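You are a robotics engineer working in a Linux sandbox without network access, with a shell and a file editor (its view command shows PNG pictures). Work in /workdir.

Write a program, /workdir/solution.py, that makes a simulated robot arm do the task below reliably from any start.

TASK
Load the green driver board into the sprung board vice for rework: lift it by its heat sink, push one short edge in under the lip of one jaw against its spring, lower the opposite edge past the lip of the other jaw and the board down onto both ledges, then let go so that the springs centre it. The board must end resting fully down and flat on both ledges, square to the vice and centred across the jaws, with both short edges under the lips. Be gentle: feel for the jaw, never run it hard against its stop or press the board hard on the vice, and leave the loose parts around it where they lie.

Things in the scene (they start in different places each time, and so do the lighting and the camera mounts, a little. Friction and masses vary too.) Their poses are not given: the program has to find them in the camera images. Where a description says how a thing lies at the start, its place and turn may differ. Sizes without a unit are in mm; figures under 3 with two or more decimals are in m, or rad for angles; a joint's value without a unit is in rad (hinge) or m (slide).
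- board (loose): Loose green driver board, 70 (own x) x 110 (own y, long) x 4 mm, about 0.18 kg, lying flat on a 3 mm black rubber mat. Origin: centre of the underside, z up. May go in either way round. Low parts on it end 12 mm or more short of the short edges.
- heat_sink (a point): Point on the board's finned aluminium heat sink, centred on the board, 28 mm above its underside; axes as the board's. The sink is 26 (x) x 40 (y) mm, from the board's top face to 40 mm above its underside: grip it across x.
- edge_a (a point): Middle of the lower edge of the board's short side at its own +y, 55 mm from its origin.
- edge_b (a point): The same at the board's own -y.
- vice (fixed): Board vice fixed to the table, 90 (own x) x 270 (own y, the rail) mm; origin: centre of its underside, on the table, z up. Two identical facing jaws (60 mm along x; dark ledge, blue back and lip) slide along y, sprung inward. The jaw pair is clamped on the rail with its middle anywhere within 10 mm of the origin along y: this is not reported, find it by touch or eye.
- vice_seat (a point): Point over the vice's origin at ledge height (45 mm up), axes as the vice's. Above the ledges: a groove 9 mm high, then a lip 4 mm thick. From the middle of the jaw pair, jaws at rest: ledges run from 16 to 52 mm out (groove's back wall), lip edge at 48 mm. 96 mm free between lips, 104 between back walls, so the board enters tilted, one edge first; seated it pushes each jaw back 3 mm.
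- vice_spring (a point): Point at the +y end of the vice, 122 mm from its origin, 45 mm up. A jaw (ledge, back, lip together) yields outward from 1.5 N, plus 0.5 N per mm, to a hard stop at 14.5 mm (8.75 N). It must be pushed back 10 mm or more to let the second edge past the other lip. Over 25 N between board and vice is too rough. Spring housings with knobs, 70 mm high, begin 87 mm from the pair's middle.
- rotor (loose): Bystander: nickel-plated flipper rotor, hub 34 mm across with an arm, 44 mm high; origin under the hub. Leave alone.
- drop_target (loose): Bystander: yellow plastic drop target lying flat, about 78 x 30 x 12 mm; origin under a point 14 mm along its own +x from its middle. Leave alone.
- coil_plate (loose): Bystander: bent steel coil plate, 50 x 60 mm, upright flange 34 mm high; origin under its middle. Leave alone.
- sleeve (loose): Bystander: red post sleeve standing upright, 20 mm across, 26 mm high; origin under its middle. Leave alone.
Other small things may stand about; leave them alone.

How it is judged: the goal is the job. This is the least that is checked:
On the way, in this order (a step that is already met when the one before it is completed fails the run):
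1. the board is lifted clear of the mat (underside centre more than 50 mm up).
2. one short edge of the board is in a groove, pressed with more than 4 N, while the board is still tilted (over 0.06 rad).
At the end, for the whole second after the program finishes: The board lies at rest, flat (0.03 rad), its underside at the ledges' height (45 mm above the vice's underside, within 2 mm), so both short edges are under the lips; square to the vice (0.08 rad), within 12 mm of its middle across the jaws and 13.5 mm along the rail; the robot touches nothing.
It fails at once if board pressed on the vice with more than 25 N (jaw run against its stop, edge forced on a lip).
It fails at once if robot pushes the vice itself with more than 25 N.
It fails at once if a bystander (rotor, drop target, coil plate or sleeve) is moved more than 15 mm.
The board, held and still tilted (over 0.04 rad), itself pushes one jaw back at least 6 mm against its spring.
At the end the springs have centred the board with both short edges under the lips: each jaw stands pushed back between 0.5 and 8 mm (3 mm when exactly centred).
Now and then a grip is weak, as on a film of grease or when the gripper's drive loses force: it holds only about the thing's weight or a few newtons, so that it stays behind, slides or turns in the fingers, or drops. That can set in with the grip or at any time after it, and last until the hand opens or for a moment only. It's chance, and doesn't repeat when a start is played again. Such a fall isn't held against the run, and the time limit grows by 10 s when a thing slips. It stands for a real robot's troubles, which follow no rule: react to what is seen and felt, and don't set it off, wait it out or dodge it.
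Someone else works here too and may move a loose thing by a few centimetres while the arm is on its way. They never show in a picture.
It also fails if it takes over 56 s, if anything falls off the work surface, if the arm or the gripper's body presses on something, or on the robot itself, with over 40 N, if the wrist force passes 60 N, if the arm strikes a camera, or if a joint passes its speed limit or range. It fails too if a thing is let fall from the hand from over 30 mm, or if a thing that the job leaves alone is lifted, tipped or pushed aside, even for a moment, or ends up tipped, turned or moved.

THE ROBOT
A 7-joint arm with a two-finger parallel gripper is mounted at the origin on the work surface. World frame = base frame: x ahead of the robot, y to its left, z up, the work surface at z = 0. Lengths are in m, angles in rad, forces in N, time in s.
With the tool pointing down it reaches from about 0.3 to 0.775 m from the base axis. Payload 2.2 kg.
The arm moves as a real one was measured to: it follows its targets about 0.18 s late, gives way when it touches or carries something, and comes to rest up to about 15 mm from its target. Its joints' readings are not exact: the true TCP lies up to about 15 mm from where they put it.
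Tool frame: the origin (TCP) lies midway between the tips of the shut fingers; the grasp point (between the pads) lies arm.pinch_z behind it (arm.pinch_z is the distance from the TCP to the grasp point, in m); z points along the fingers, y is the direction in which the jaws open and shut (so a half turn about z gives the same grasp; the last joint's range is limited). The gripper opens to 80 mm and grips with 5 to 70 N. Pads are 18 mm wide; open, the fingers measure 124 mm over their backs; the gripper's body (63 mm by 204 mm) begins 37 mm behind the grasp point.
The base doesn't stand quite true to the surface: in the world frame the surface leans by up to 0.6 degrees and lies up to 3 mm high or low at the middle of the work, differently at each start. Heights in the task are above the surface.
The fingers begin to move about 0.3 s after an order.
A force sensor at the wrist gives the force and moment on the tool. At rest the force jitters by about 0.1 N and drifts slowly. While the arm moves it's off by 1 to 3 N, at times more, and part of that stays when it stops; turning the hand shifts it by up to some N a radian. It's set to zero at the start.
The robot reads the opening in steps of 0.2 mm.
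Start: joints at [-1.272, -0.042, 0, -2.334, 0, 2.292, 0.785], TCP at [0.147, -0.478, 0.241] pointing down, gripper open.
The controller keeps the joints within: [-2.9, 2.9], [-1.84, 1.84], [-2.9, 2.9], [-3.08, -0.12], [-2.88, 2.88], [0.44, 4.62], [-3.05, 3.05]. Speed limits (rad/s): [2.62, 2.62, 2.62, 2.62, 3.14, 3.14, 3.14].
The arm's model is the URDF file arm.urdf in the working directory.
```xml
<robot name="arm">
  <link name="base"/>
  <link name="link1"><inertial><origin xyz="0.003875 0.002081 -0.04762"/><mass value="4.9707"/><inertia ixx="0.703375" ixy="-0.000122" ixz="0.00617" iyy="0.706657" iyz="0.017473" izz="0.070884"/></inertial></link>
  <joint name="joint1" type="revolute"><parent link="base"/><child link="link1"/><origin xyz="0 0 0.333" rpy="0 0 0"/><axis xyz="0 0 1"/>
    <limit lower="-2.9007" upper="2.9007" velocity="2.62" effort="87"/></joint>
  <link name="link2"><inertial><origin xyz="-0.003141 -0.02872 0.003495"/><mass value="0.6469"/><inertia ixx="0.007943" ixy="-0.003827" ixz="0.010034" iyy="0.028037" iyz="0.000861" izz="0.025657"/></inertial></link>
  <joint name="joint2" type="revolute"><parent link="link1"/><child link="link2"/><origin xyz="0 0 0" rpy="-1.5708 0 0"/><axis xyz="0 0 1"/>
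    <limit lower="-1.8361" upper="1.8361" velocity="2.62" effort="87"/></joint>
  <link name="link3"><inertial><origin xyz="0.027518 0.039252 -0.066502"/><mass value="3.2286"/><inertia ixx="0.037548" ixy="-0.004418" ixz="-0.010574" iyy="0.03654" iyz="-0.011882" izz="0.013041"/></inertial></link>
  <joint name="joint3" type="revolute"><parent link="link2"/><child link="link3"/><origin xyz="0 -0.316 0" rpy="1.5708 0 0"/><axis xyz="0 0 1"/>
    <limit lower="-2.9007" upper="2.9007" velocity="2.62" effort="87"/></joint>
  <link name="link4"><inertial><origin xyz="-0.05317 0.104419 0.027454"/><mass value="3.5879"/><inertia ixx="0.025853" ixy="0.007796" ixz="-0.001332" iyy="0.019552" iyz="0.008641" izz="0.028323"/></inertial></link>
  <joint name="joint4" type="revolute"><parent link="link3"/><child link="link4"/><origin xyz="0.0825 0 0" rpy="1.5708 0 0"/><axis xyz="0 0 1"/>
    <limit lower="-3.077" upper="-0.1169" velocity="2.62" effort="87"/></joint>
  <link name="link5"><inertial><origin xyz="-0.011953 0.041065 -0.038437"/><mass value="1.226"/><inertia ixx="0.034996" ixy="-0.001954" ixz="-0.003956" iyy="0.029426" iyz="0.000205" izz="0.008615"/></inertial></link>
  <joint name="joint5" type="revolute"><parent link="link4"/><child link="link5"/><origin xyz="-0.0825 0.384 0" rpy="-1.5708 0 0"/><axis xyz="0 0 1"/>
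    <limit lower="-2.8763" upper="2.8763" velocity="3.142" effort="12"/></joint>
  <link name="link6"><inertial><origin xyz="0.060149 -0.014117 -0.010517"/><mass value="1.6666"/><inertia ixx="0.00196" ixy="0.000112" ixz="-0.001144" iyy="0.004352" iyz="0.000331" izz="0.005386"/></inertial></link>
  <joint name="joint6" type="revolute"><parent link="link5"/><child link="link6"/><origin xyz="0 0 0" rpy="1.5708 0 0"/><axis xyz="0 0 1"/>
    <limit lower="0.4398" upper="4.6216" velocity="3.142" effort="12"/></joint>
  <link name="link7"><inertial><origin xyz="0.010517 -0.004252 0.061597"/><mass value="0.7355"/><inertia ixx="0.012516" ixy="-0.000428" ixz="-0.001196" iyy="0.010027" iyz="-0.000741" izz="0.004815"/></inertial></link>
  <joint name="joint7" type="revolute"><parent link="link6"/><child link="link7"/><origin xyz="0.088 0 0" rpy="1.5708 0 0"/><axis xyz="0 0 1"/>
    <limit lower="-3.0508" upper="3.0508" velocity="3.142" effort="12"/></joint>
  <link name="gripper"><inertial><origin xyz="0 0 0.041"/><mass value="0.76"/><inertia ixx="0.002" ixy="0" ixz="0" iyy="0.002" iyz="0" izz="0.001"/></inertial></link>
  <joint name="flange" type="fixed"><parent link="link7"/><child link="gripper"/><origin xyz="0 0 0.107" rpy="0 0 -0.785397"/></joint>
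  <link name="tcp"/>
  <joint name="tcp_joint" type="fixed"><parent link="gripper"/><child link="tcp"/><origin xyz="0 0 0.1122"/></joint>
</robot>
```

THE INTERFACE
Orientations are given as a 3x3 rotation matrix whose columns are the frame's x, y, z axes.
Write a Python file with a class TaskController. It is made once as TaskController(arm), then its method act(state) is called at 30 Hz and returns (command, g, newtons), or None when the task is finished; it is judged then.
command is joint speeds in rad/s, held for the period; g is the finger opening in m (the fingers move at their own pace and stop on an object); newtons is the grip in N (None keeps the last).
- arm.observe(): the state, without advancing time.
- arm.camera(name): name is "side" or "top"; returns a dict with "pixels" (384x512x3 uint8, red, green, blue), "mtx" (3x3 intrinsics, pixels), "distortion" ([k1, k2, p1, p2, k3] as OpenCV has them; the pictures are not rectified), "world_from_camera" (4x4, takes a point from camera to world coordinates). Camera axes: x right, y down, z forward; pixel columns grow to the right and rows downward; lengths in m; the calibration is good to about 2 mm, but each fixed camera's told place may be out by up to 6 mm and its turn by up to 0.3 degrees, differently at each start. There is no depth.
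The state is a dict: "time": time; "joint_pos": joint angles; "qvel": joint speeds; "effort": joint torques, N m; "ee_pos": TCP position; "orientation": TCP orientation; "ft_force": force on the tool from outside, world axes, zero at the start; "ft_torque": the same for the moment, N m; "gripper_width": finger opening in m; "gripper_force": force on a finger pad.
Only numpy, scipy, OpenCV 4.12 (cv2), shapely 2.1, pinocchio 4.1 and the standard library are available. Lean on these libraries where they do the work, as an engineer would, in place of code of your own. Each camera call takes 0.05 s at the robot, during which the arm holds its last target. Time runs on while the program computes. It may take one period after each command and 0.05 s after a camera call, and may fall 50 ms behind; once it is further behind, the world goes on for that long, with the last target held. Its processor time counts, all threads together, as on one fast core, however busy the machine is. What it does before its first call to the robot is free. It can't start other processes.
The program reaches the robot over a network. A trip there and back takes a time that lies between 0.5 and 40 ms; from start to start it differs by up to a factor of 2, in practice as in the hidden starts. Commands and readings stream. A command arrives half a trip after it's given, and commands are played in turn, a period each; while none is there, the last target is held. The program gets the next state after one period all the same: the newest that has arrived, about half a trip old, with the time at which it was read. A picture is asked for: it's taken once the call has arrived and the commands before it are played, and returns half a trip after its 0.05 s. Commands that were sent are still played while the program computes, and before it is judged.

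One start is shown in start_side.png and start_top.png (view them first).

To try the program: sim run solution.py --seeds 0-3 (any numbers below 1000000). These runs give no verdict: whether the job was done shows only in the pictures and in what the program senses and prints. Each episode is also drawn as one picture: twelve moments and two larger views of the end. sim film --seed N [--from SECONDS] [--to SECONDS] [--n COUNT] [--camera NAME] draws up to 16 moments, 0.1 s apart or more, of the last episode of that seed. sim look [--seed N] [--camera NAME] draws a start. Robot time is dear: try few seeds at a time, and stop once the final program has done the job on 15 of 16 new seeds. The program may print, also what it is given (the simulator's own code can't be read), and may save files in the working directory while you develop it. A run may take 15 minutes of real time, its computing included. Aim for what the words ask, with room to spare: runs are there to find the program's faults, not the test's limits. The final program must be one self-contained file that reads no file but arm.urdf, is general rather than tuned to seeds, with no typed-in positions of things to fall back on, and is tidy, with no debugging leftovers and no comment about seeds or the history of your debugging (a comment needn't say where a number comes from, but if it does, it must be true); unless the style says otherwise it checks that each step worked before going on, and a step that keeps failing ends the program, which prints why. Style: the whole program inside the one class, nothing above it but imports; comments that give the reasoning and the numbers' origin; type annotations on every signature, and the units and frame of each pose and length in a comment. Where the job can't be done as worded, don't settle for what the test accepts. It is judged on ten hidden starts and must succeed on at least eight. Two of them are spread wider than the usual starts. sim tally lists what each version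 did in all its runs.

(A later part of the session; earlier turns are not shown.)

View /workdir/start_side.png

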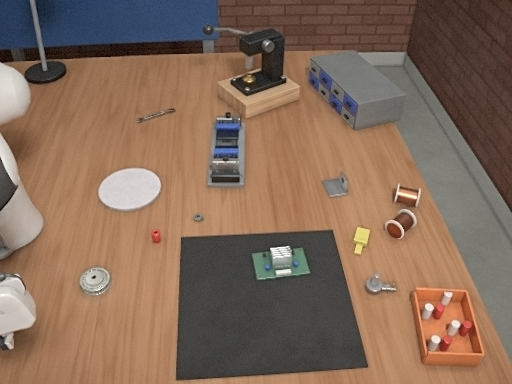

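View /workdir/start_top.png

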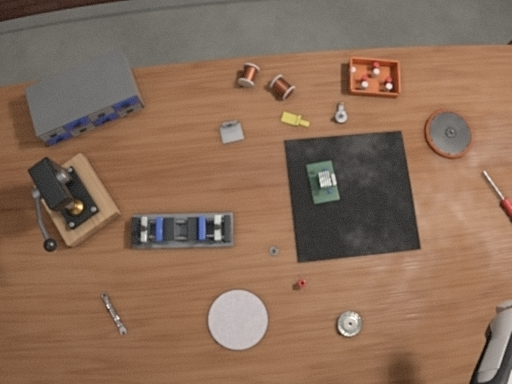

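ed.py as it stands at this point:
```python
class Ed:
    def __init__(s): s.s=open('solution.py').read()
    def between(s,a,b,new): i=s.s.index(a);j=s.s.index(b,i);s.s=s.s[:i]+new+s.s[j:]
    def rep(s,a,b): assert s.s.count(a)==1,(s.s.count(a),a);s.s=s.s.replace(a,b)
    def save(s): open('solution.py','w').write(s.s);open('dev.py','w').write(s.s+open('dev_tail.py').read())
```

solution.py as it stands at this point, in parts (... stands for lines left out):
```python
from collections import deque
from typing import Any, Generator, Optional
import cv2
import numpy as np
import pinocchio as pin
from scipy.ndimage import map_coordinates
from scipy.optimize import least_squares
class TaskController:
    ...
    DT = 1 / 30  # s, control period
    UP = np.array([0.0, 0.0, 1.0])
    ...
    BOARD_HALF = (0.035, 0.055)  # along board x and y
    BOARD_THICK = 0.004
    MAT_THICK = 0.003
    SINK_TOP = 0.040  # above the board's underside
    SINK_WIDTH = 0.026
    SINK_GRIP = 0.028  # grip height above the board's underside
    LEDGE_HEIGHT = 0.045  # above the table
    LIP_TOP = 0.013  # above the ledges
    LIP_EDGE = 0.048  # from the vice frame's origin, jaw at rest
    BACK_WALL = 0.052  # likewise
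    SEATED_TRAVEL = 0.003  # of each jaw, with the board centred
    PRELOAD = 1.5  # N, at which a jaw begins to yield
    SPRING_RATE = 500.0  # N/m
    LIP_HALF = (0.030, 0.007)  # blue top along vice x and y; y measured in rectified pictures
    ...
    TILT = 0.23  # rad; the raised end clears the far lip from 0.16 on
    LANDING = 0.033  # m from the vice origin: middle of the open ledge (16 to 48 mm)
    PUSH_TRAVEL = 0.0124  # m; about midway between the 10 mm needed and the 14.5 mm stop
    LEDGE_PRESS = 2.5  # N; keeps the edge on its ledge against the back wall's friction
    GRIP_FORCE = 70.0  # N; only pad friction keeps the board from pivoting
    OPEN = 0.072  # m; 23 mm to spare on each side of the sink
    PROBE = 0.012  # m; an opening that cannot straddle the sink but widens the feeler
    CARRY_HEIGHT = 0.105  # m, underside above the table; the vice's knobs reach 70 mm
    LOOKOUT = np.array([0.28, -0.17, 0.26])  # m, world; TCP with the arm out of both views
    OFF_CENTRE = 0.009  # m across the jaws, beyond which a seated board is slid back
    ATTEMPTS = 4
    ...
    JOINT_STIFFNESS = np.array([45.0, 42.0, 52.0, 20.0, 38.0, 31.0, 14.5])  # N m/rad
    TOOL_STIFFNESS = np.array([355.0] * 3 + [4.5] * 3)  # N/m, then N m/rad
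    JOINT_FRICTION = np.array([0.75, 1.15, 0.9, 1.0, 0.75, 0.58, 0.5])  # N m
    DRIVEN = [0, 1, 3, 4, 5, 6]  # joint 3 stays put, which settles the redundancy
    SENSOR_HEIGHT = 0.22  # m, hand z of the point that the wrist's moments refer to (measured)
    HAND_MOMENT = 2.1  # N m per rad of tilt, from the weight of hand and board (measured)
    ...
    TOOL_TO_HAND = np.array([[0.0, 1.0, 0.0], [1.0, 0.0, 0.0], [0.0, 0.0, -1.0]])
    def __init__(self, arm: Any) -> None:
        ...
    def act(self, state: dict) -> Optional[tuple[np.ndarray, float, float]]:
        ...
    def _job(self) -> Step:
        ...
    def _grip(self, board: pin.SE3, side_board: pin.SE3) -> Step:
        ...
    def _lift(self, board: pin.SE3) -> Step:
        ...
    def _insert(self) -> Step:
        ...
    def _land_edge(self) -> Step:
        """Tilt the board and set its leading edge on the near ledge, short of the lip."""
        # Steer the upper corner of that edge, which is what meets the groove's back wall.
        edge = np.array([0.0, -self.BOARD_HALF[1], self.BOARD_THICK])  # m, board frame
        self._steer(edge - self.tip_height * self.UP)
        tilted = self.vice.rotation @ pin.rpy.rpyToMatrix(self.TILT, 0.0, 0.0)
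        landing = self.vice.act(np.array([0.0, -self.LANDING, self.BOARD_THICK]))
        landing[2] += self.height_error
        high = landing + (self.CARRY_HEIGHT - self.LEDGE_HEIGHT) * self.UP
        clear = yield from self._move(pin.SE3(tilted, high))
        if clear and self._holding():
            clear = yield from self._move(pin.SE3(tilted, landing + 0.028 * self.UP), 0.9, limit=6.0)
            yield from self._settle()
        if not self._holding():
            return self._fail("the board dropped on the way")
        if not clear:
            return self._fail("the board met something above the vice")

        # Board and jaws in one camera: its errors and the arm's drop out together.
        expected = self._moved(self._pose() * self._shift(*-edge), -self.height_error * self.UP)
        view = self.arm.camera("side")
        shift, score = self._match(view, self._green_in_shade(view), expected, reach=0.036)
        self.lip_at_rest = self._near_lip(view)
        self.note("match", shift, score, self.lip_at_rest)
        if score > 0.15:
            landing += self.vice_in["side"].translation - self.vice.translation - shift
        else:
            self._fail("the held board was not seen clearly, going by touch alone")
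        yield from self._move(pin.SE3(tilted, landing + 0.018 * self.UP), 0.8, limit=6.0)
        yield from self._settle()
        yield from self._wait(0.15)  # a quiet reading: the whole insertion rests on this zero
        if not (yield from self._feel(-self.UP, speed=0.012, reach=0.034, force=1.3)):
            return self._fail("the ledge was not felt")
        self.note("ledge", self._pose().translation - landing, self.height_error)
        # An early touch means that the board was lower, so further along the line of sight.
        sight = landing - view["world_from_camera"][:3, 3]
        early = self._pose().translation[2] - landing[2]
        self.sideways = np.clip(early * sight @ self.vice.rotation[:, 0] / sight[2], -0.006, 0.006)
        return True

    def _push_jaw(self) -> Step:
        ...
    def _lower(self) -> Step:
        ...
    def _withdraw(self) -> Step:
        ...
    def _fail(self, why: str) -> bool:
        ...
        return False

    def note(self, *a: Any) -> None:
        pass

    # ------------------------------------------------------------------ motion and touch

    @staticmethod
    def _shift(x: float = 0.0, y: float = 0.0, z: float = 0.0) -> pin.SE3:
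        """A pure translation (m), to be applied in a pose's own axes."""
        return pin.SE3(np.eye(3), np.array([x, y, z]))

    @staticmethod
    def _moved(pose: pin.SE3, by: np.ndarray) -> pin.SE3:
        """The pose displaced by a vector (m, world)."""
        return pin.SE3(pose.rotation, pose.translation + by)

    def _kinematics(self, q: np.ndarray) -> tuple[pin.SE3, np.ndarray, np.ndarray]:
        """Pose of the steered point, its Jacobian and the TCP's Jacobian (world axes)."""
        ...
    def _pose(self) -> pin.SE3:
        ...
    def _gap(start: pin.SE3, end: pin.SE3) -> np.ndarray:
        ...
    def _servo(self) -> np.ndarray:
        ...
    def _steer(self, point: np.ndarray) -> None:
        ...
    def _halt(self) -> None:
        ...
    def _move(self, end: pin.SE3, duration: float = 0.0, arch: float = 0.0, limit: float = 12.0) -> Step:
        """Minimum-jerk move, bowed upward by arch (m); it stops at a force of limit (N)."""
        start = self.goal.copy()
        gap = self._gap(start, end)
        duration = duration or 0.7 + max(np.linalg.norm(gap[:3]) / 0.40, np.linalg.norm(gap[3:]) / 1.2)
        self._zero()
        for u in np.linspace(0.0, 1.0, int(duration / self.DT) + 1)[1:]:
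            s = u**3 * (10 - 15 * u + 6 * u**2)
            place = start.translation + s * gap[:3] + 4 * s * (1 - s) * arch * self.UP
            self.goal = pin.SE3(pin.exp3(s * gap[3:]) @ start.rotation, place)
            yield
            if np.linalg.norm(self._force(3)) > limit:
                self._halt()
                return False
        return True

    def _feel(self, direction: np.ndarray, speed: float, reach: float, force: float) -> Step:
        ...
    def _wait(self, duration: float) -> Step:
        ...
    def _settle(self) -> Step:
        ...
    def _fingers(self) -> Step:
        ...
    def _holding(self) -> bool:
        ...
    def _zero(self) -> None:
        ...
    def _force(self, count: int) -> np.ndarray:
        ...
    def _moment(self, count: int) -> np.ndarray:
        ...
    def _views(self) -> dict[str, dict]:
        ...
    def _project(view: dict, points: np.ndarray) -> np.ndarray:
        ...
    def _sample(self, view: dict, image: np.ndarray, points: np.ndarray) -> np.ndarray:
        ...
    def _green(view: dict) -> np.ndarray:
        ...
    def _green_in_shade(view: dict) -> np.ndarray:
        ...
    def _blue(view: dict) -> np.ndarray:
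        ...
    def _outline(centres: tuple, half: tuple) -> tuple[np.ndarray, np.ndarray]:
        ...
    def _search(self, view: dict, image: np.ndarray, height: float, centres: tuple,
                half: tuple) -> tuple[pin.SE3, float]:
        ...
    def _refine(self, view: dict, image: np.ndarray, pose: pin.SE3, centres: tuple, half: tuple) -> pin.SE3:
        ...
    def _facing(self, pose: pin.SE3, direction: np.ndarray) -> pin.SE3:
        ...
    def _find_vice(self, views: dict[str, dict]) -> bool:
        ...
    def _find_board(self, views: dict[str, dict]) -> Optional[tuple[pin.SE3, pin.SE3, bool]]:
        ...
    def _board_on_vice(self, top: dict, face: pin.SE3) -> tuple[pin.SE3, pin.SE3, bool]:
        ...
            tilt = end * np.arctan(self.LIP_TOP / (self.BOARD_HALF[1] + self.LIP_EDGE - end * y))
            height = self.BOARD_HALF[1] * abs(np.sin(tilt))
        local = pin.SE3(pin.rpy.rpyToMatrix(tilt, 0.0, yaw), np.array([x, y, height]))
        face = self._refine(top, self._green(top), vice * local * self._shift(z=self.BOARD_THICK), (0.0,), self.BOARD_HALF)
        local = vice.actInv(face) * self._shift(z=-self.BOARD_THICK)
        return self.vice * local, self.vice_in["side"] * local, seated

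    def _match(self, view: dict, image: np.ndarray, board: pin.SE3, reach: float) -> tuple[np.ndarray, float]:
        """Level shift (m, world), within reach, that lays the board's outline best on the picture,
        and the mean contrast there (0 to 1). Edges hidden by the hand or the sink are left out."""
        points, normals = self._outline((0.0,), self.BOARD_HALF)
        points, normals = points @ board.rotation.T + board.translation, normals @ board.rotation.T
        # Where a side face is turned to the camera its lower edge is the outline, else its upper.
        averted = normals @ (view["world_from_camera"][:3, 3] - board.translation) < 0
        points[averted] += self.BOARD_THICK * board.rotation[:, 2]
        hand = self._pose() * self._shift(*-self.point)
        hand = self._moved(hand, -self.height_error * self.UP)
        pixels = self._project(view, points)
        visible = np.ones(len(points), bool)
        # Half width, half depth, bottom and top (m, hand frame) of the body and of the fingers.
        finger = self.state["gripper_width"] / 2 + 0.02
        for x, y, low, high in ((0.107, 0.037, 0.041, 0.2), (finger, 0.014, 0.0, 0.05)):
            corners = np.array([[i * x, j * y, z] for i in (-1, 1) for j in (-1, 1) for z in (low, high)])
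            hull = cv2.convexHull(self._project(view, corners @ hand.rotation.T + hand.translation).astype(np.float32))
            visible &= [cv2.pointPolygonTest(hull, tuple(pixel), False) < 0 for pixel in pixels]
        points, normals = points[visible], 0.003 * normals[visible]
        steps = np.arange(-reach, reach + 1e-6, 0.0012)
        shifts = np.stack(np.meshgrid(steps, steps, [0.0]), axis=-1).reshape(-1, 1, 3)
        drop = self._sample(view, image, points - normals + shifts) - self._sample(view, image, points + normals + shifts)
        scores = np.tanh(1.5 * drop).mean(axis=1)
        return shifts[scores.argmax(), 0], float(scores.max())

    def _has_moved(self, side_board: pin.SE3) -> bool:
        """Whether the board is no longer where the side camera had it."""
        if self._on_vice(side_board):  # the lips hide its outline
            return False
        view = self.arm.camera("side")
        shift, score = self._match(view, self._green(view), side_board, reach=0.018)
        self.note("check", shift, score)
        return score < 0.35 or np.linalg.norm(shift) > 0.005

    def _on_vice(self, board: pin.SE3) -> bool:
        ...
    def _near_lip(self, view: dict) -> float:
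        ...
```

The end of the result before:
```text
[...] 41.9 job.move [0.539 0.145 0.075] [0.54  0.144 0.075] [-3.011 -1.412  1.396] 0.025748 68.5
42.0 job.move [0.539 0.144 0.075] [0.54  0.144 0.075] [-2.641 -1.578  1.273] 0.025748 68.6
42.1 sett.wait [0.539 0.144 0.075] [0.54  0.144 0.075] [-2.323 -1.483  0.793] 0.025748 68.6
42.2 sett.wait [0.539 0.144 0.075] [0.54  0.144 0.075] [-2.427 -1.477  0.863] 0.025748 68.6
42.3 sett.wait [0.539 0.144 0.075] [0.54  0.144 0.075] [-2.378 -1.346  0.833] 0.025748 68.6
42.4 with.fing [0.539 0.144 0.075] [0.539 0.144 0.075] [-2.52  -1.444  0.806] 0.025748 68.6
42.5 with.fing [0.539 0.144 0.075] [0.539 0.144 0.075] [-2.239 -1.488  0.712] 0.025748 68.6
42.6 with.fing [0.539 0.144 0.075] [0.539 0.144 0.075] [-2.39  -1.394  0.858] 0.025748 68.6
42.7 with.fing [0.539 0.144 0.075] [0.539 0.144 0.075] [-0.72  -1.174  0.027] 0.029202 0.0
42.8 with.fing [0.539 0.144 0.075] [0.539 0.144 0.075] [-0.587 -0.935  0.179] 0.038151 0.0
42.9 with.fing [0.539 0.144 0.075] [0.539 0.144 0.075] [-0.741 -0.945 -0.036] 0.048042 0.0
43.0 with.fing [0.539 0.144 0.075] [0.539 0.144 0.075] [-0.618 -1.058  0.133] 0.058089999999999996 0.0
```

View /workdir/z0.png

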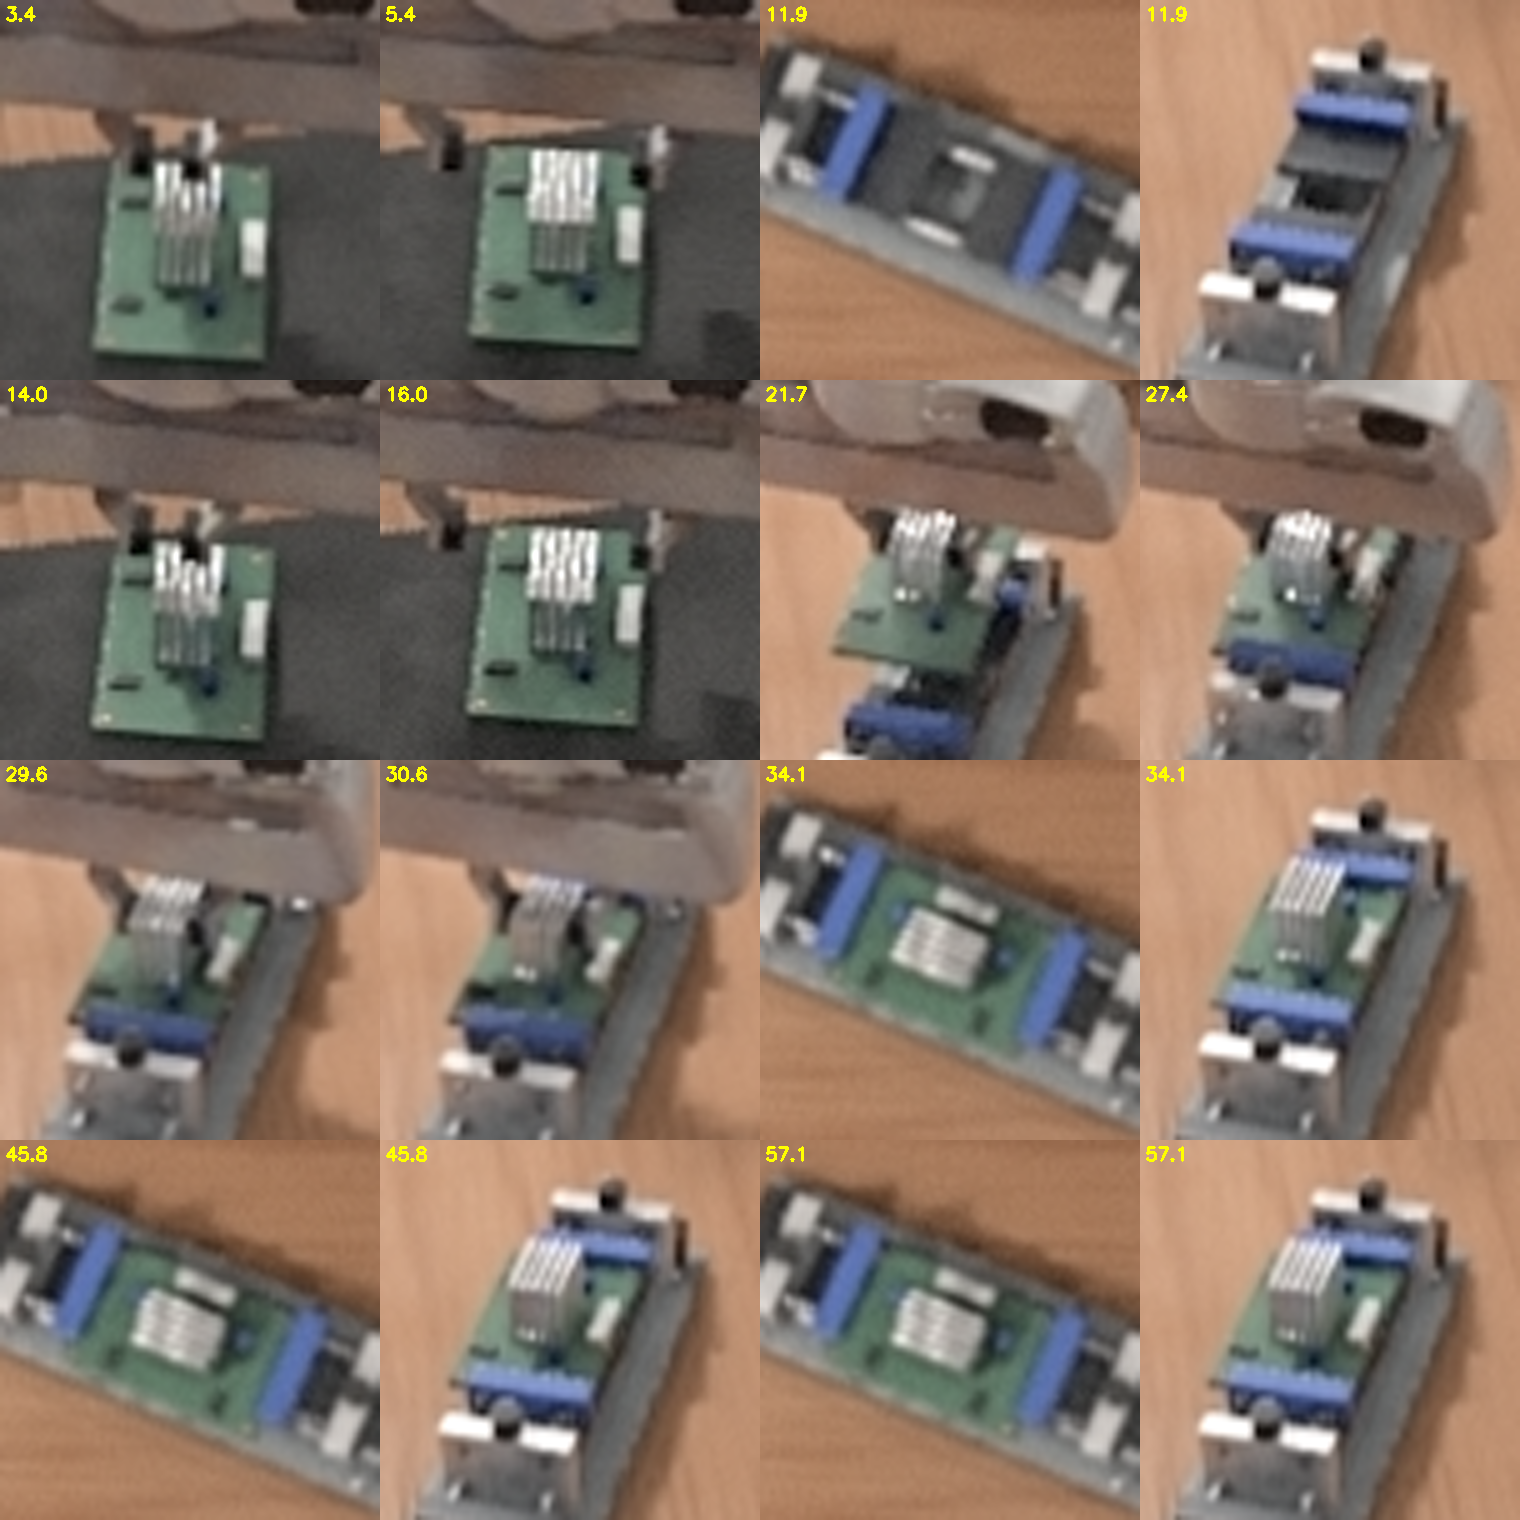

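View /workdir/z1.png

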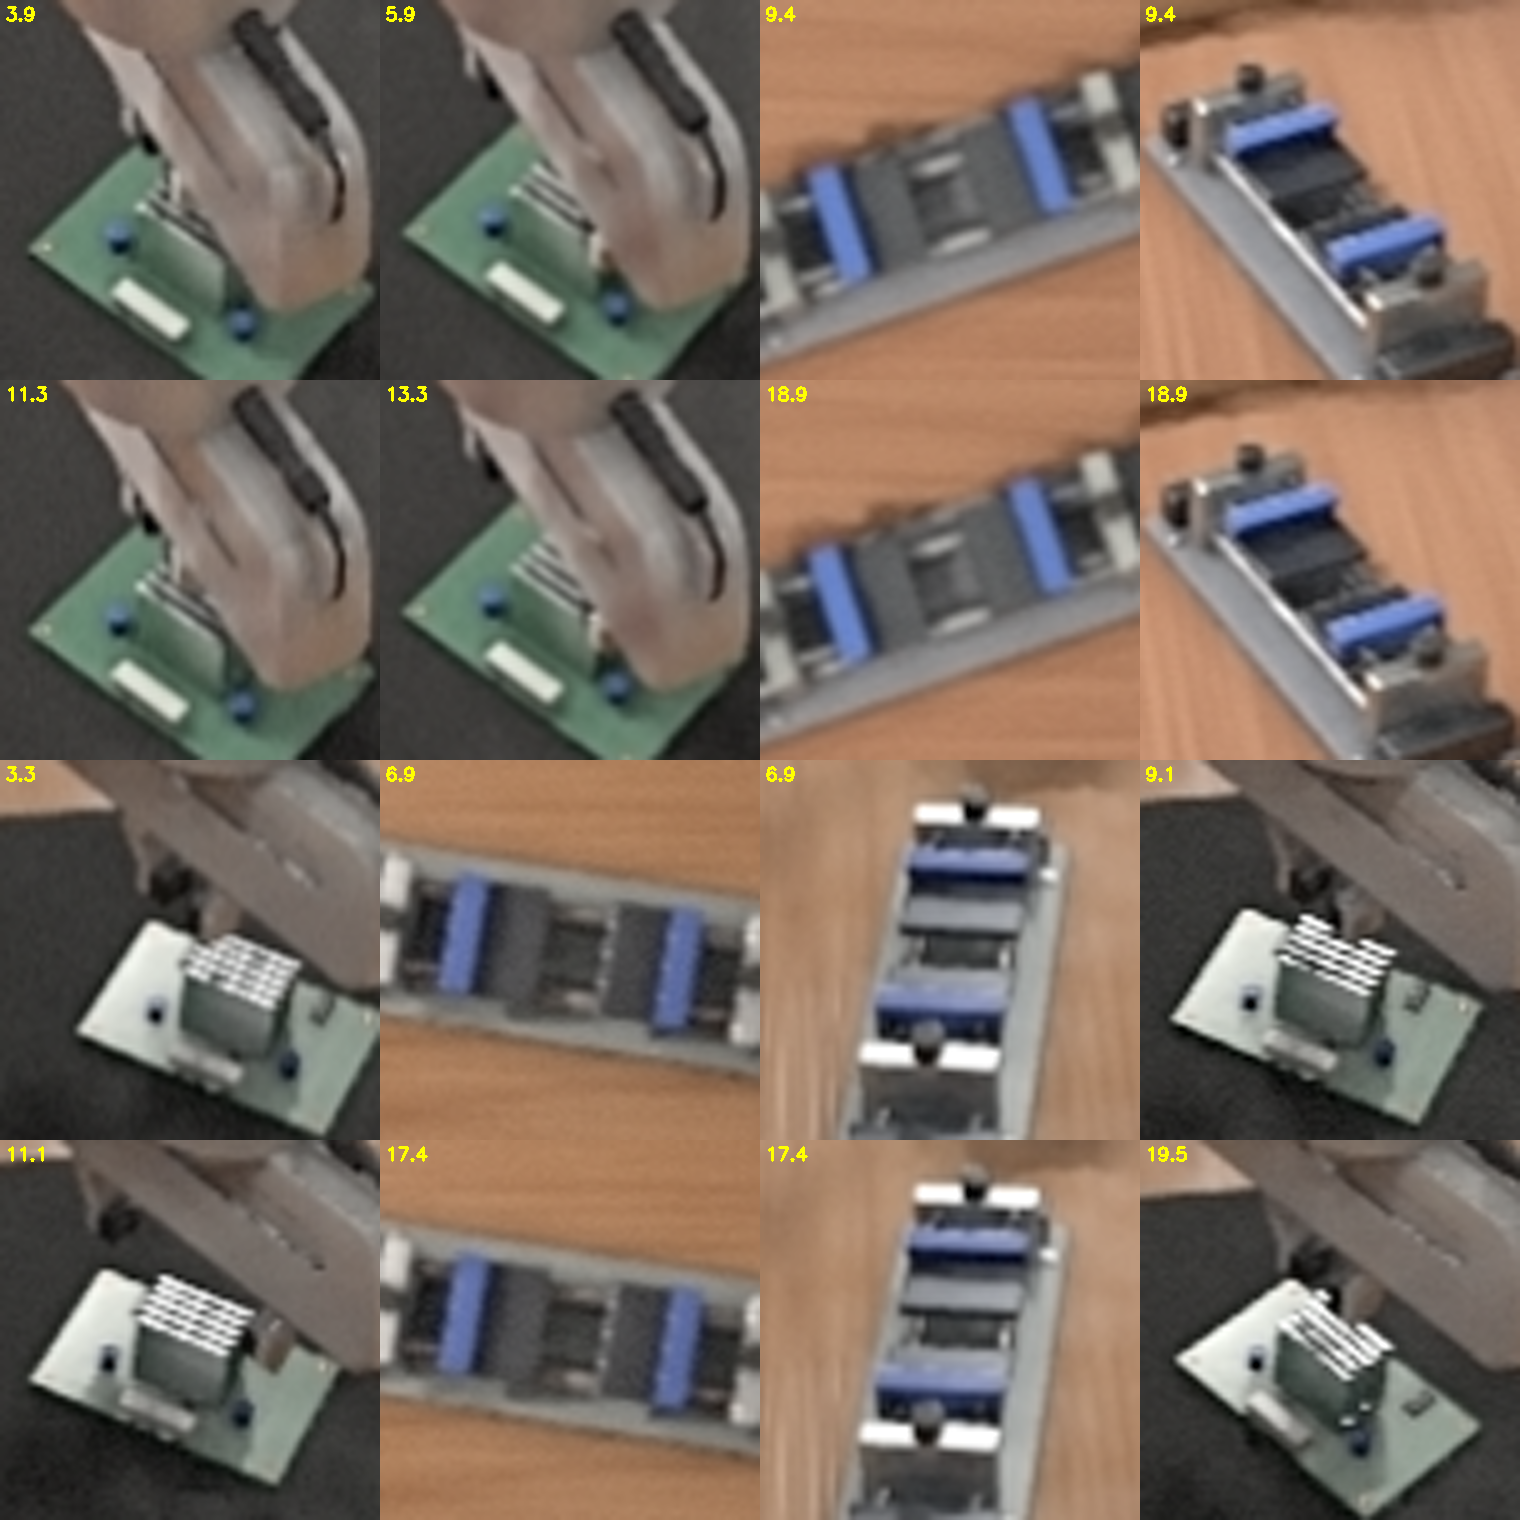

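```bash
cd /workdir; cat > dbg.py <<'E'
import pickle,numpy as np,cv2,sys,pinocchio as pin,glob
from solution import TaskController as T
class A: pinch_z=.0088
np.set_printoptions(precision=4,suppress=True)
rows=[]
for k in sys.argv[1:]:
  L,P,N,V,VI=pickle.load(open(f'data/run_{k}.pkl','rb'))
  for i,(t,a) in enumerate(N):
    if a[0]!='match':continue
    he=[b[2] for _,b in N[i:] if b[0]=='ledge'];he=he[0] if he else 0
    n,st,v=[p for p in P if p[1]['time']==t][0];c=T(A());c.state=st;c.height_error=he;edge=np.array([0,-.055,.004]);c.point=edge-c.tip_height*c.UP
    ex=c._moved(c._pose()*c._shift(*-edge),-he*c.UP);im=c._green_in_shade(v);sh,sc=c._match(v,im,ex,.036)[:2];print(k,a[1],a[2],sh,sc)
    pts,_=c._outline((0.,),c.BOARD_HALF);u0=c._project(v,ex.translation);r=[]
    for I in(v['pixels'][...,::-1].copy(),cv2.cvtColor(np.clip(im*150,0,255).astype('u1'),cv2.COLOR_GRAY2BGR)):
        z=cv2.resize(cv2.getRectSubPix(I,(65,65),tuple(u0)),None,fx=6,fy=6,interpolation=cv2.INTER_CUBIC)
        for p in c._project(v,pts@ex.rotation.T+ex.translation+sh): cv2.circle(z,tuple(((p-u0+32.5)*6).astype(int).tolist()),1,(0,0,255),-1)
        r.append(z)
    rows.append(np.hstack(r))
if len(rows)%2:rows.append(rows[0]*0)
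cv2.imwrite('z.png',np.vstack([np.hstack(rows[i:i+2]) for i in range(0,len(rows),2)]))
E
python3 dbg.py 37440 76332 66460 69597
```

View /workdir/z.png

```text
37440 [-0.0036  0.006   0.    ] 0.23964202404022217 [-0.0036  0.006   0.    ] 0.23964202404022217
76332 [-0.006  -0.0036  0.    ] 0.18100838363170624 [-0.006  -0.0036  0.    ] 0.18100838363170624
66460 [-0.0096  0.012   0.    ] 0.3171655237674713 [-0.0096  0.0144  0.    ] 0.3092706799507141
69597 [-0.0144  0.0024  0.    ] 0.38341447710990906 [-0.0144  0.006   0.    ] 0.35933682322502136
```

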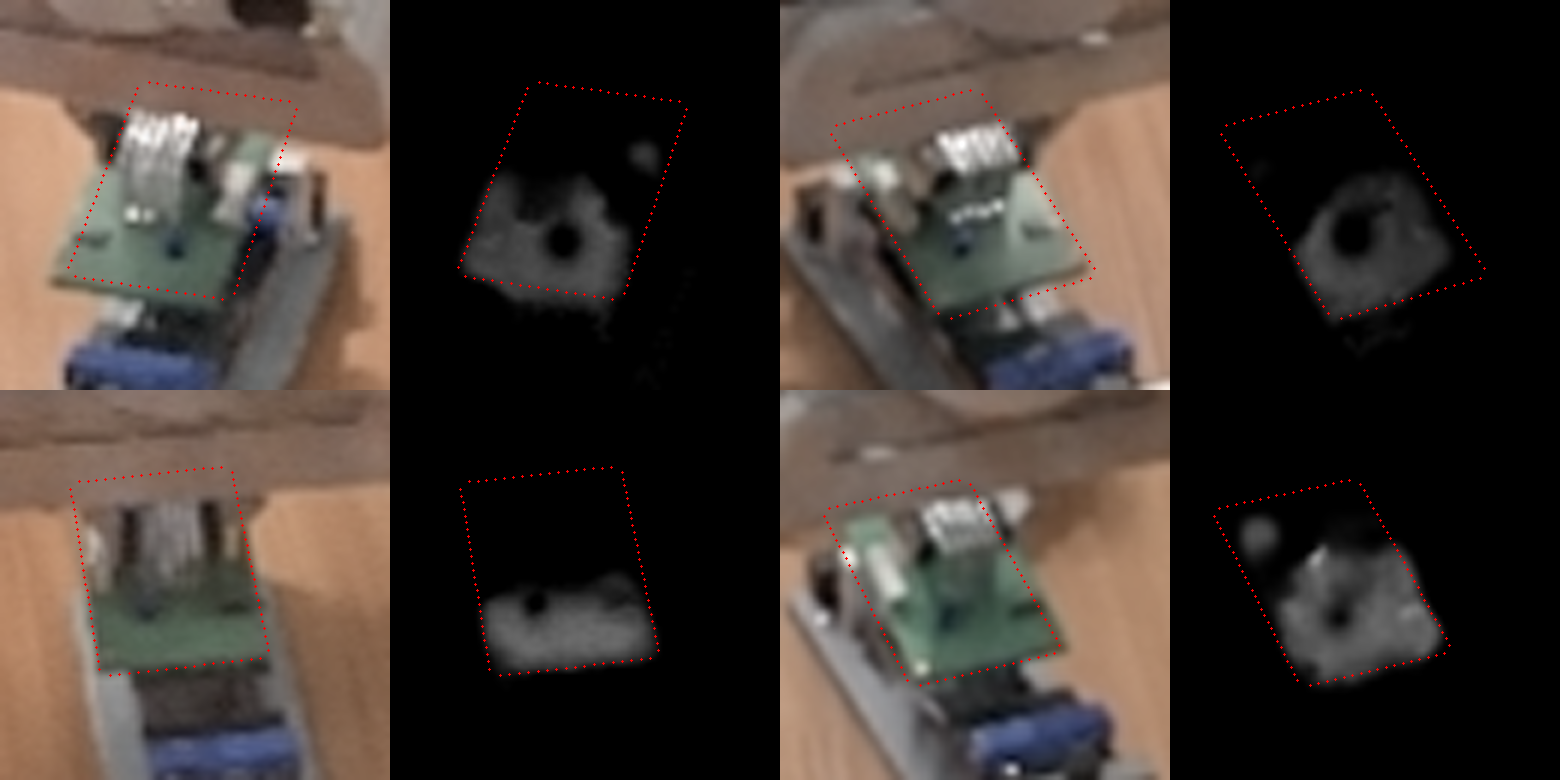

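```bash
cd /workdir; python3 - <<'E'
from ed import Ed
e=Ed();rep=e.rep
e.between("    @staticmethod\n    def _green_in_shade","    @staticmethod\n    def _blue(","")
e.between("    def _match(","    def _has_moved",'''    def _visible_outline(self, view: dict, board: pin.SE3) -> tuple[np.ndarray, np.ndarray]:
        """World points (m) and outward normals of the board's outline that the hand does not hide."""
        points, normals = self._outline((0.0,), self.BOARD_HALF)
        points, normals = points @ board.rotation.T + board.translation, normals @ board.rotation.T
        # Where a side face is turned to the camera its lower edge is the outline, else its upper.
        averted = normals @ (view["world_from_camera"][:3, 3] - board.translation) < 0
        points[averted] += self.BOARD_THICK * board.rotation[:, 2]
        hand = self._moved(self._pose() * self._shift(*-self.point), -self.height_error * self.UP)
        pixels = self._project(view, points)
        visible = np.ones(len(points), bool)
        # Half width, half depth, bottom and top (m, hand frame) of the body and of the fingers.
        fingers = self.state["gripper_width"] / 2 + 0.02
        for x, y, low, high in ((0.107, 0.037, 0.041, 0.2), (fingers, 0.014, 0.0, 0.05)):
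            corners = np.array([[i * x, j * y, z] for i in (-1, 1) for j in (-1, 1) for z in (low, high)])
            hull = cv2.convexHull(np.float32(self._project(view, corners @ hand.rotation.T + hand.translation)))
            visible &= [cv2.pointPolygonTest(hull, tuple(pixel), False) < 0 for pixel in pixels]
        return points[visible], normals[visible]

    @staticmethod
    def _grid(reach: float, step: float) -> np.ndarray:
        """Level shifts (m, world) up to reach each way, shaped to broadcast over points."""
        steps = np.arange(-reach, reach + step / 2, step)
        return np.stack(np.meshgrid(steps, steps, [0.0]), axis=-1).reshape(-1, 1, 3)

    def _held_offset(self, view: dict, expected: pin.SE3) -> Optional[np.ndarray]:
        """Level shift (m, world) from the held board's expected pose to where the view has it."""
        points, normals = self._visible_outline(view, expected)
        red, green, blue = cv2.split(view["pixels"].astype(np.float32))
        # Green in proportion to brightness, since the board hangs in the hand's shadow.
        tint = np.clip((green - np.maximum(red, blue)) / (0.06 * green + 1.0), 0.0, 1.0)
        shifts = self._grid(0.036, 0.003)
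        inside = self._sample(view, tint, points - 0.010 * normals + shifts)
        outside = self._sample(view, tint, points + 0.006 * normals + shifts)
        rough = (inside - outside).mean(axis=1)
        self.note("rough", rough.max(), shifts[rough.argmax(), 0])
        if rough.max() < 0.25:
            return None
        # Colour bleeds over about 7 mm in these pictures, brightness does not: let steps in
        # brightness place the outline, but only where there is green within and none without.
        shifts = shifts[rough.argmax()] + self._grid(0.012, 0.0008)
        gate = self._sample(view, tint, points - 0.010 * normals + shifts)
        gate *= 1.0 - self._sample(view, tint, points + 0.007 * normals + shifts)
        steps = []
        for image, half_gap in ((np.log(red + green + blue + 30.0), 0.0015), ((green - red) / 40, 0.003)):
            steps.append(self._sample(view, image, points - half_gap * normals + shifts)
                         - self._sample(view, image, points + half_gap * normals + shifts))
        fine = (gate * (np.tanh(3.0 * abs(steps[0])) + np.tanh(steps[1]))).mean(axis=1)
        return shifts[fine.argmax(), 0]

''')
rep('''        shift, score = self._match(view, self._green(view), side_board, reach=0.018)
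        self.note("check", shift, score)
        return score < 0.35 or np.linalg.norm(shift) > 0.005
''','''        points, normals = self._visible_outline(view, side_board)
        image, shifts = self._green(view), self._grid(0.012, 0.0015)
        inside = self._sample(view, image, points - 0.003 * normals + shifts)
        scores = np.tanh(1.5 * (inside - self._sample(view, image, points + 0.003 * normals + shifts))).mean(axis=1)
        self.note("check", shifts[scores.argmax(), 0], scores.max())
        return scores.max() < 0.35 or np.linalg.norm(shifts[scores.argmax()]) > 0.006
''')
e.between("        shift, score = self._match(view, self._green_in","        yield from self._move(pin.SE3(tilted, landing + 0.018",'''        shift = self._held_offset(view, expected)
        self.lip_at_rest = self._near_lip(view)
        self.note("match", shift if shift is not None else "none", self.lip_at_rest)
        if shift is None:
            self._fail("the held board was not seen clearly, going by touch alone")
        else:
            landing += self.vice_in["side"].translation - self.vice.translation - shift
''')
rep('''        gap = self._gap(start, end)
        duration = duration or 0.7 + max(np.linalg.norm(gap[:3]) / 0.40, np.linalg.norm(gap[3:]) / 1.2)
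''','''        # Turn about the vertical whichever way keeps the last joint within half a turn of zero.
        turn = pin.rpy.matrixToRpy(end.rotation)[2] - pin.rpy.matrixToRpy(start.rotation)[2]
        swing = np.arctan2(*end.translation[1::-1]) - np.arctan2(*start.translation[1::-1])
        turn += 2 * np.pi * round((self.q_goal[6] + swing - turn) / (2 * np.pi))
        lean = pin.log3(start.rotation.T @ pin.exp3(-turn * self.UP) @ end.rotation)
        travel = end.translation - start.translation
        duration = duration or 0.7 + max(np.linalg.norm(travel) / 0.40, abs(turn - swing) / 1.2)
''')
rep("s * gap[:3] + 4","s * travel + 4")
rep("pin.SE3(pin.exp3(s * gap[3:]) @ start.rotation, place)","pin.SE3(pin.exp3(s * turn * self.UP) @ start.rotation @ pin.exp3(s * lean), place)")
e.save()
s=open('dbg.py').read()
s=s.replace("im=c._green_in_shade(v);sh,sc=c._match(v,im,ex,.036)[:2];print(k,a[1],a[2],sh,sc)","im=c._green(v);c.note=print;sh=c._held_offset(v,ex);print(k,a[1],sh)").replace(",cv2.cvtColor(np.clip(im*150,0,255).astype('u1'),cv2.COLOR_GRAY2BGR))",",)").replace("if len(rows)%2:","while len(rows)%4:").replace("i+2]) for i in range(0,len(rows),2)","i+4]) for i in range(0,len(rows),4)")
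open('dbg.py','w').write(s)
E
python3 dbg.py 37440 76332 66460 69597
```

View /workdir/z.png

```text
rough 0.82984513 [-0.006 -0.003  0.   ]
37440 [-0.0036  0.006   0.    ] [-0.01   -0.0006  0.    ]
rough 0.73727477 [-0.012 -0.003  0.   ]
76332 [-0.006  -0.0036  0.    ] [-0.0096 -0.0006  0.    ]
rough 0.78653795 [-0.009  0.009  0.   ]
66460 [-0.0096  0.012   0.    ] [-0.0098  0.0154  0.    ]
rough 0.9006735 [-0.012  0.003  0.   ]
69597 [-0.0144  0.0024  0.    ] [-0.0112  0.0078  0.    ]
```

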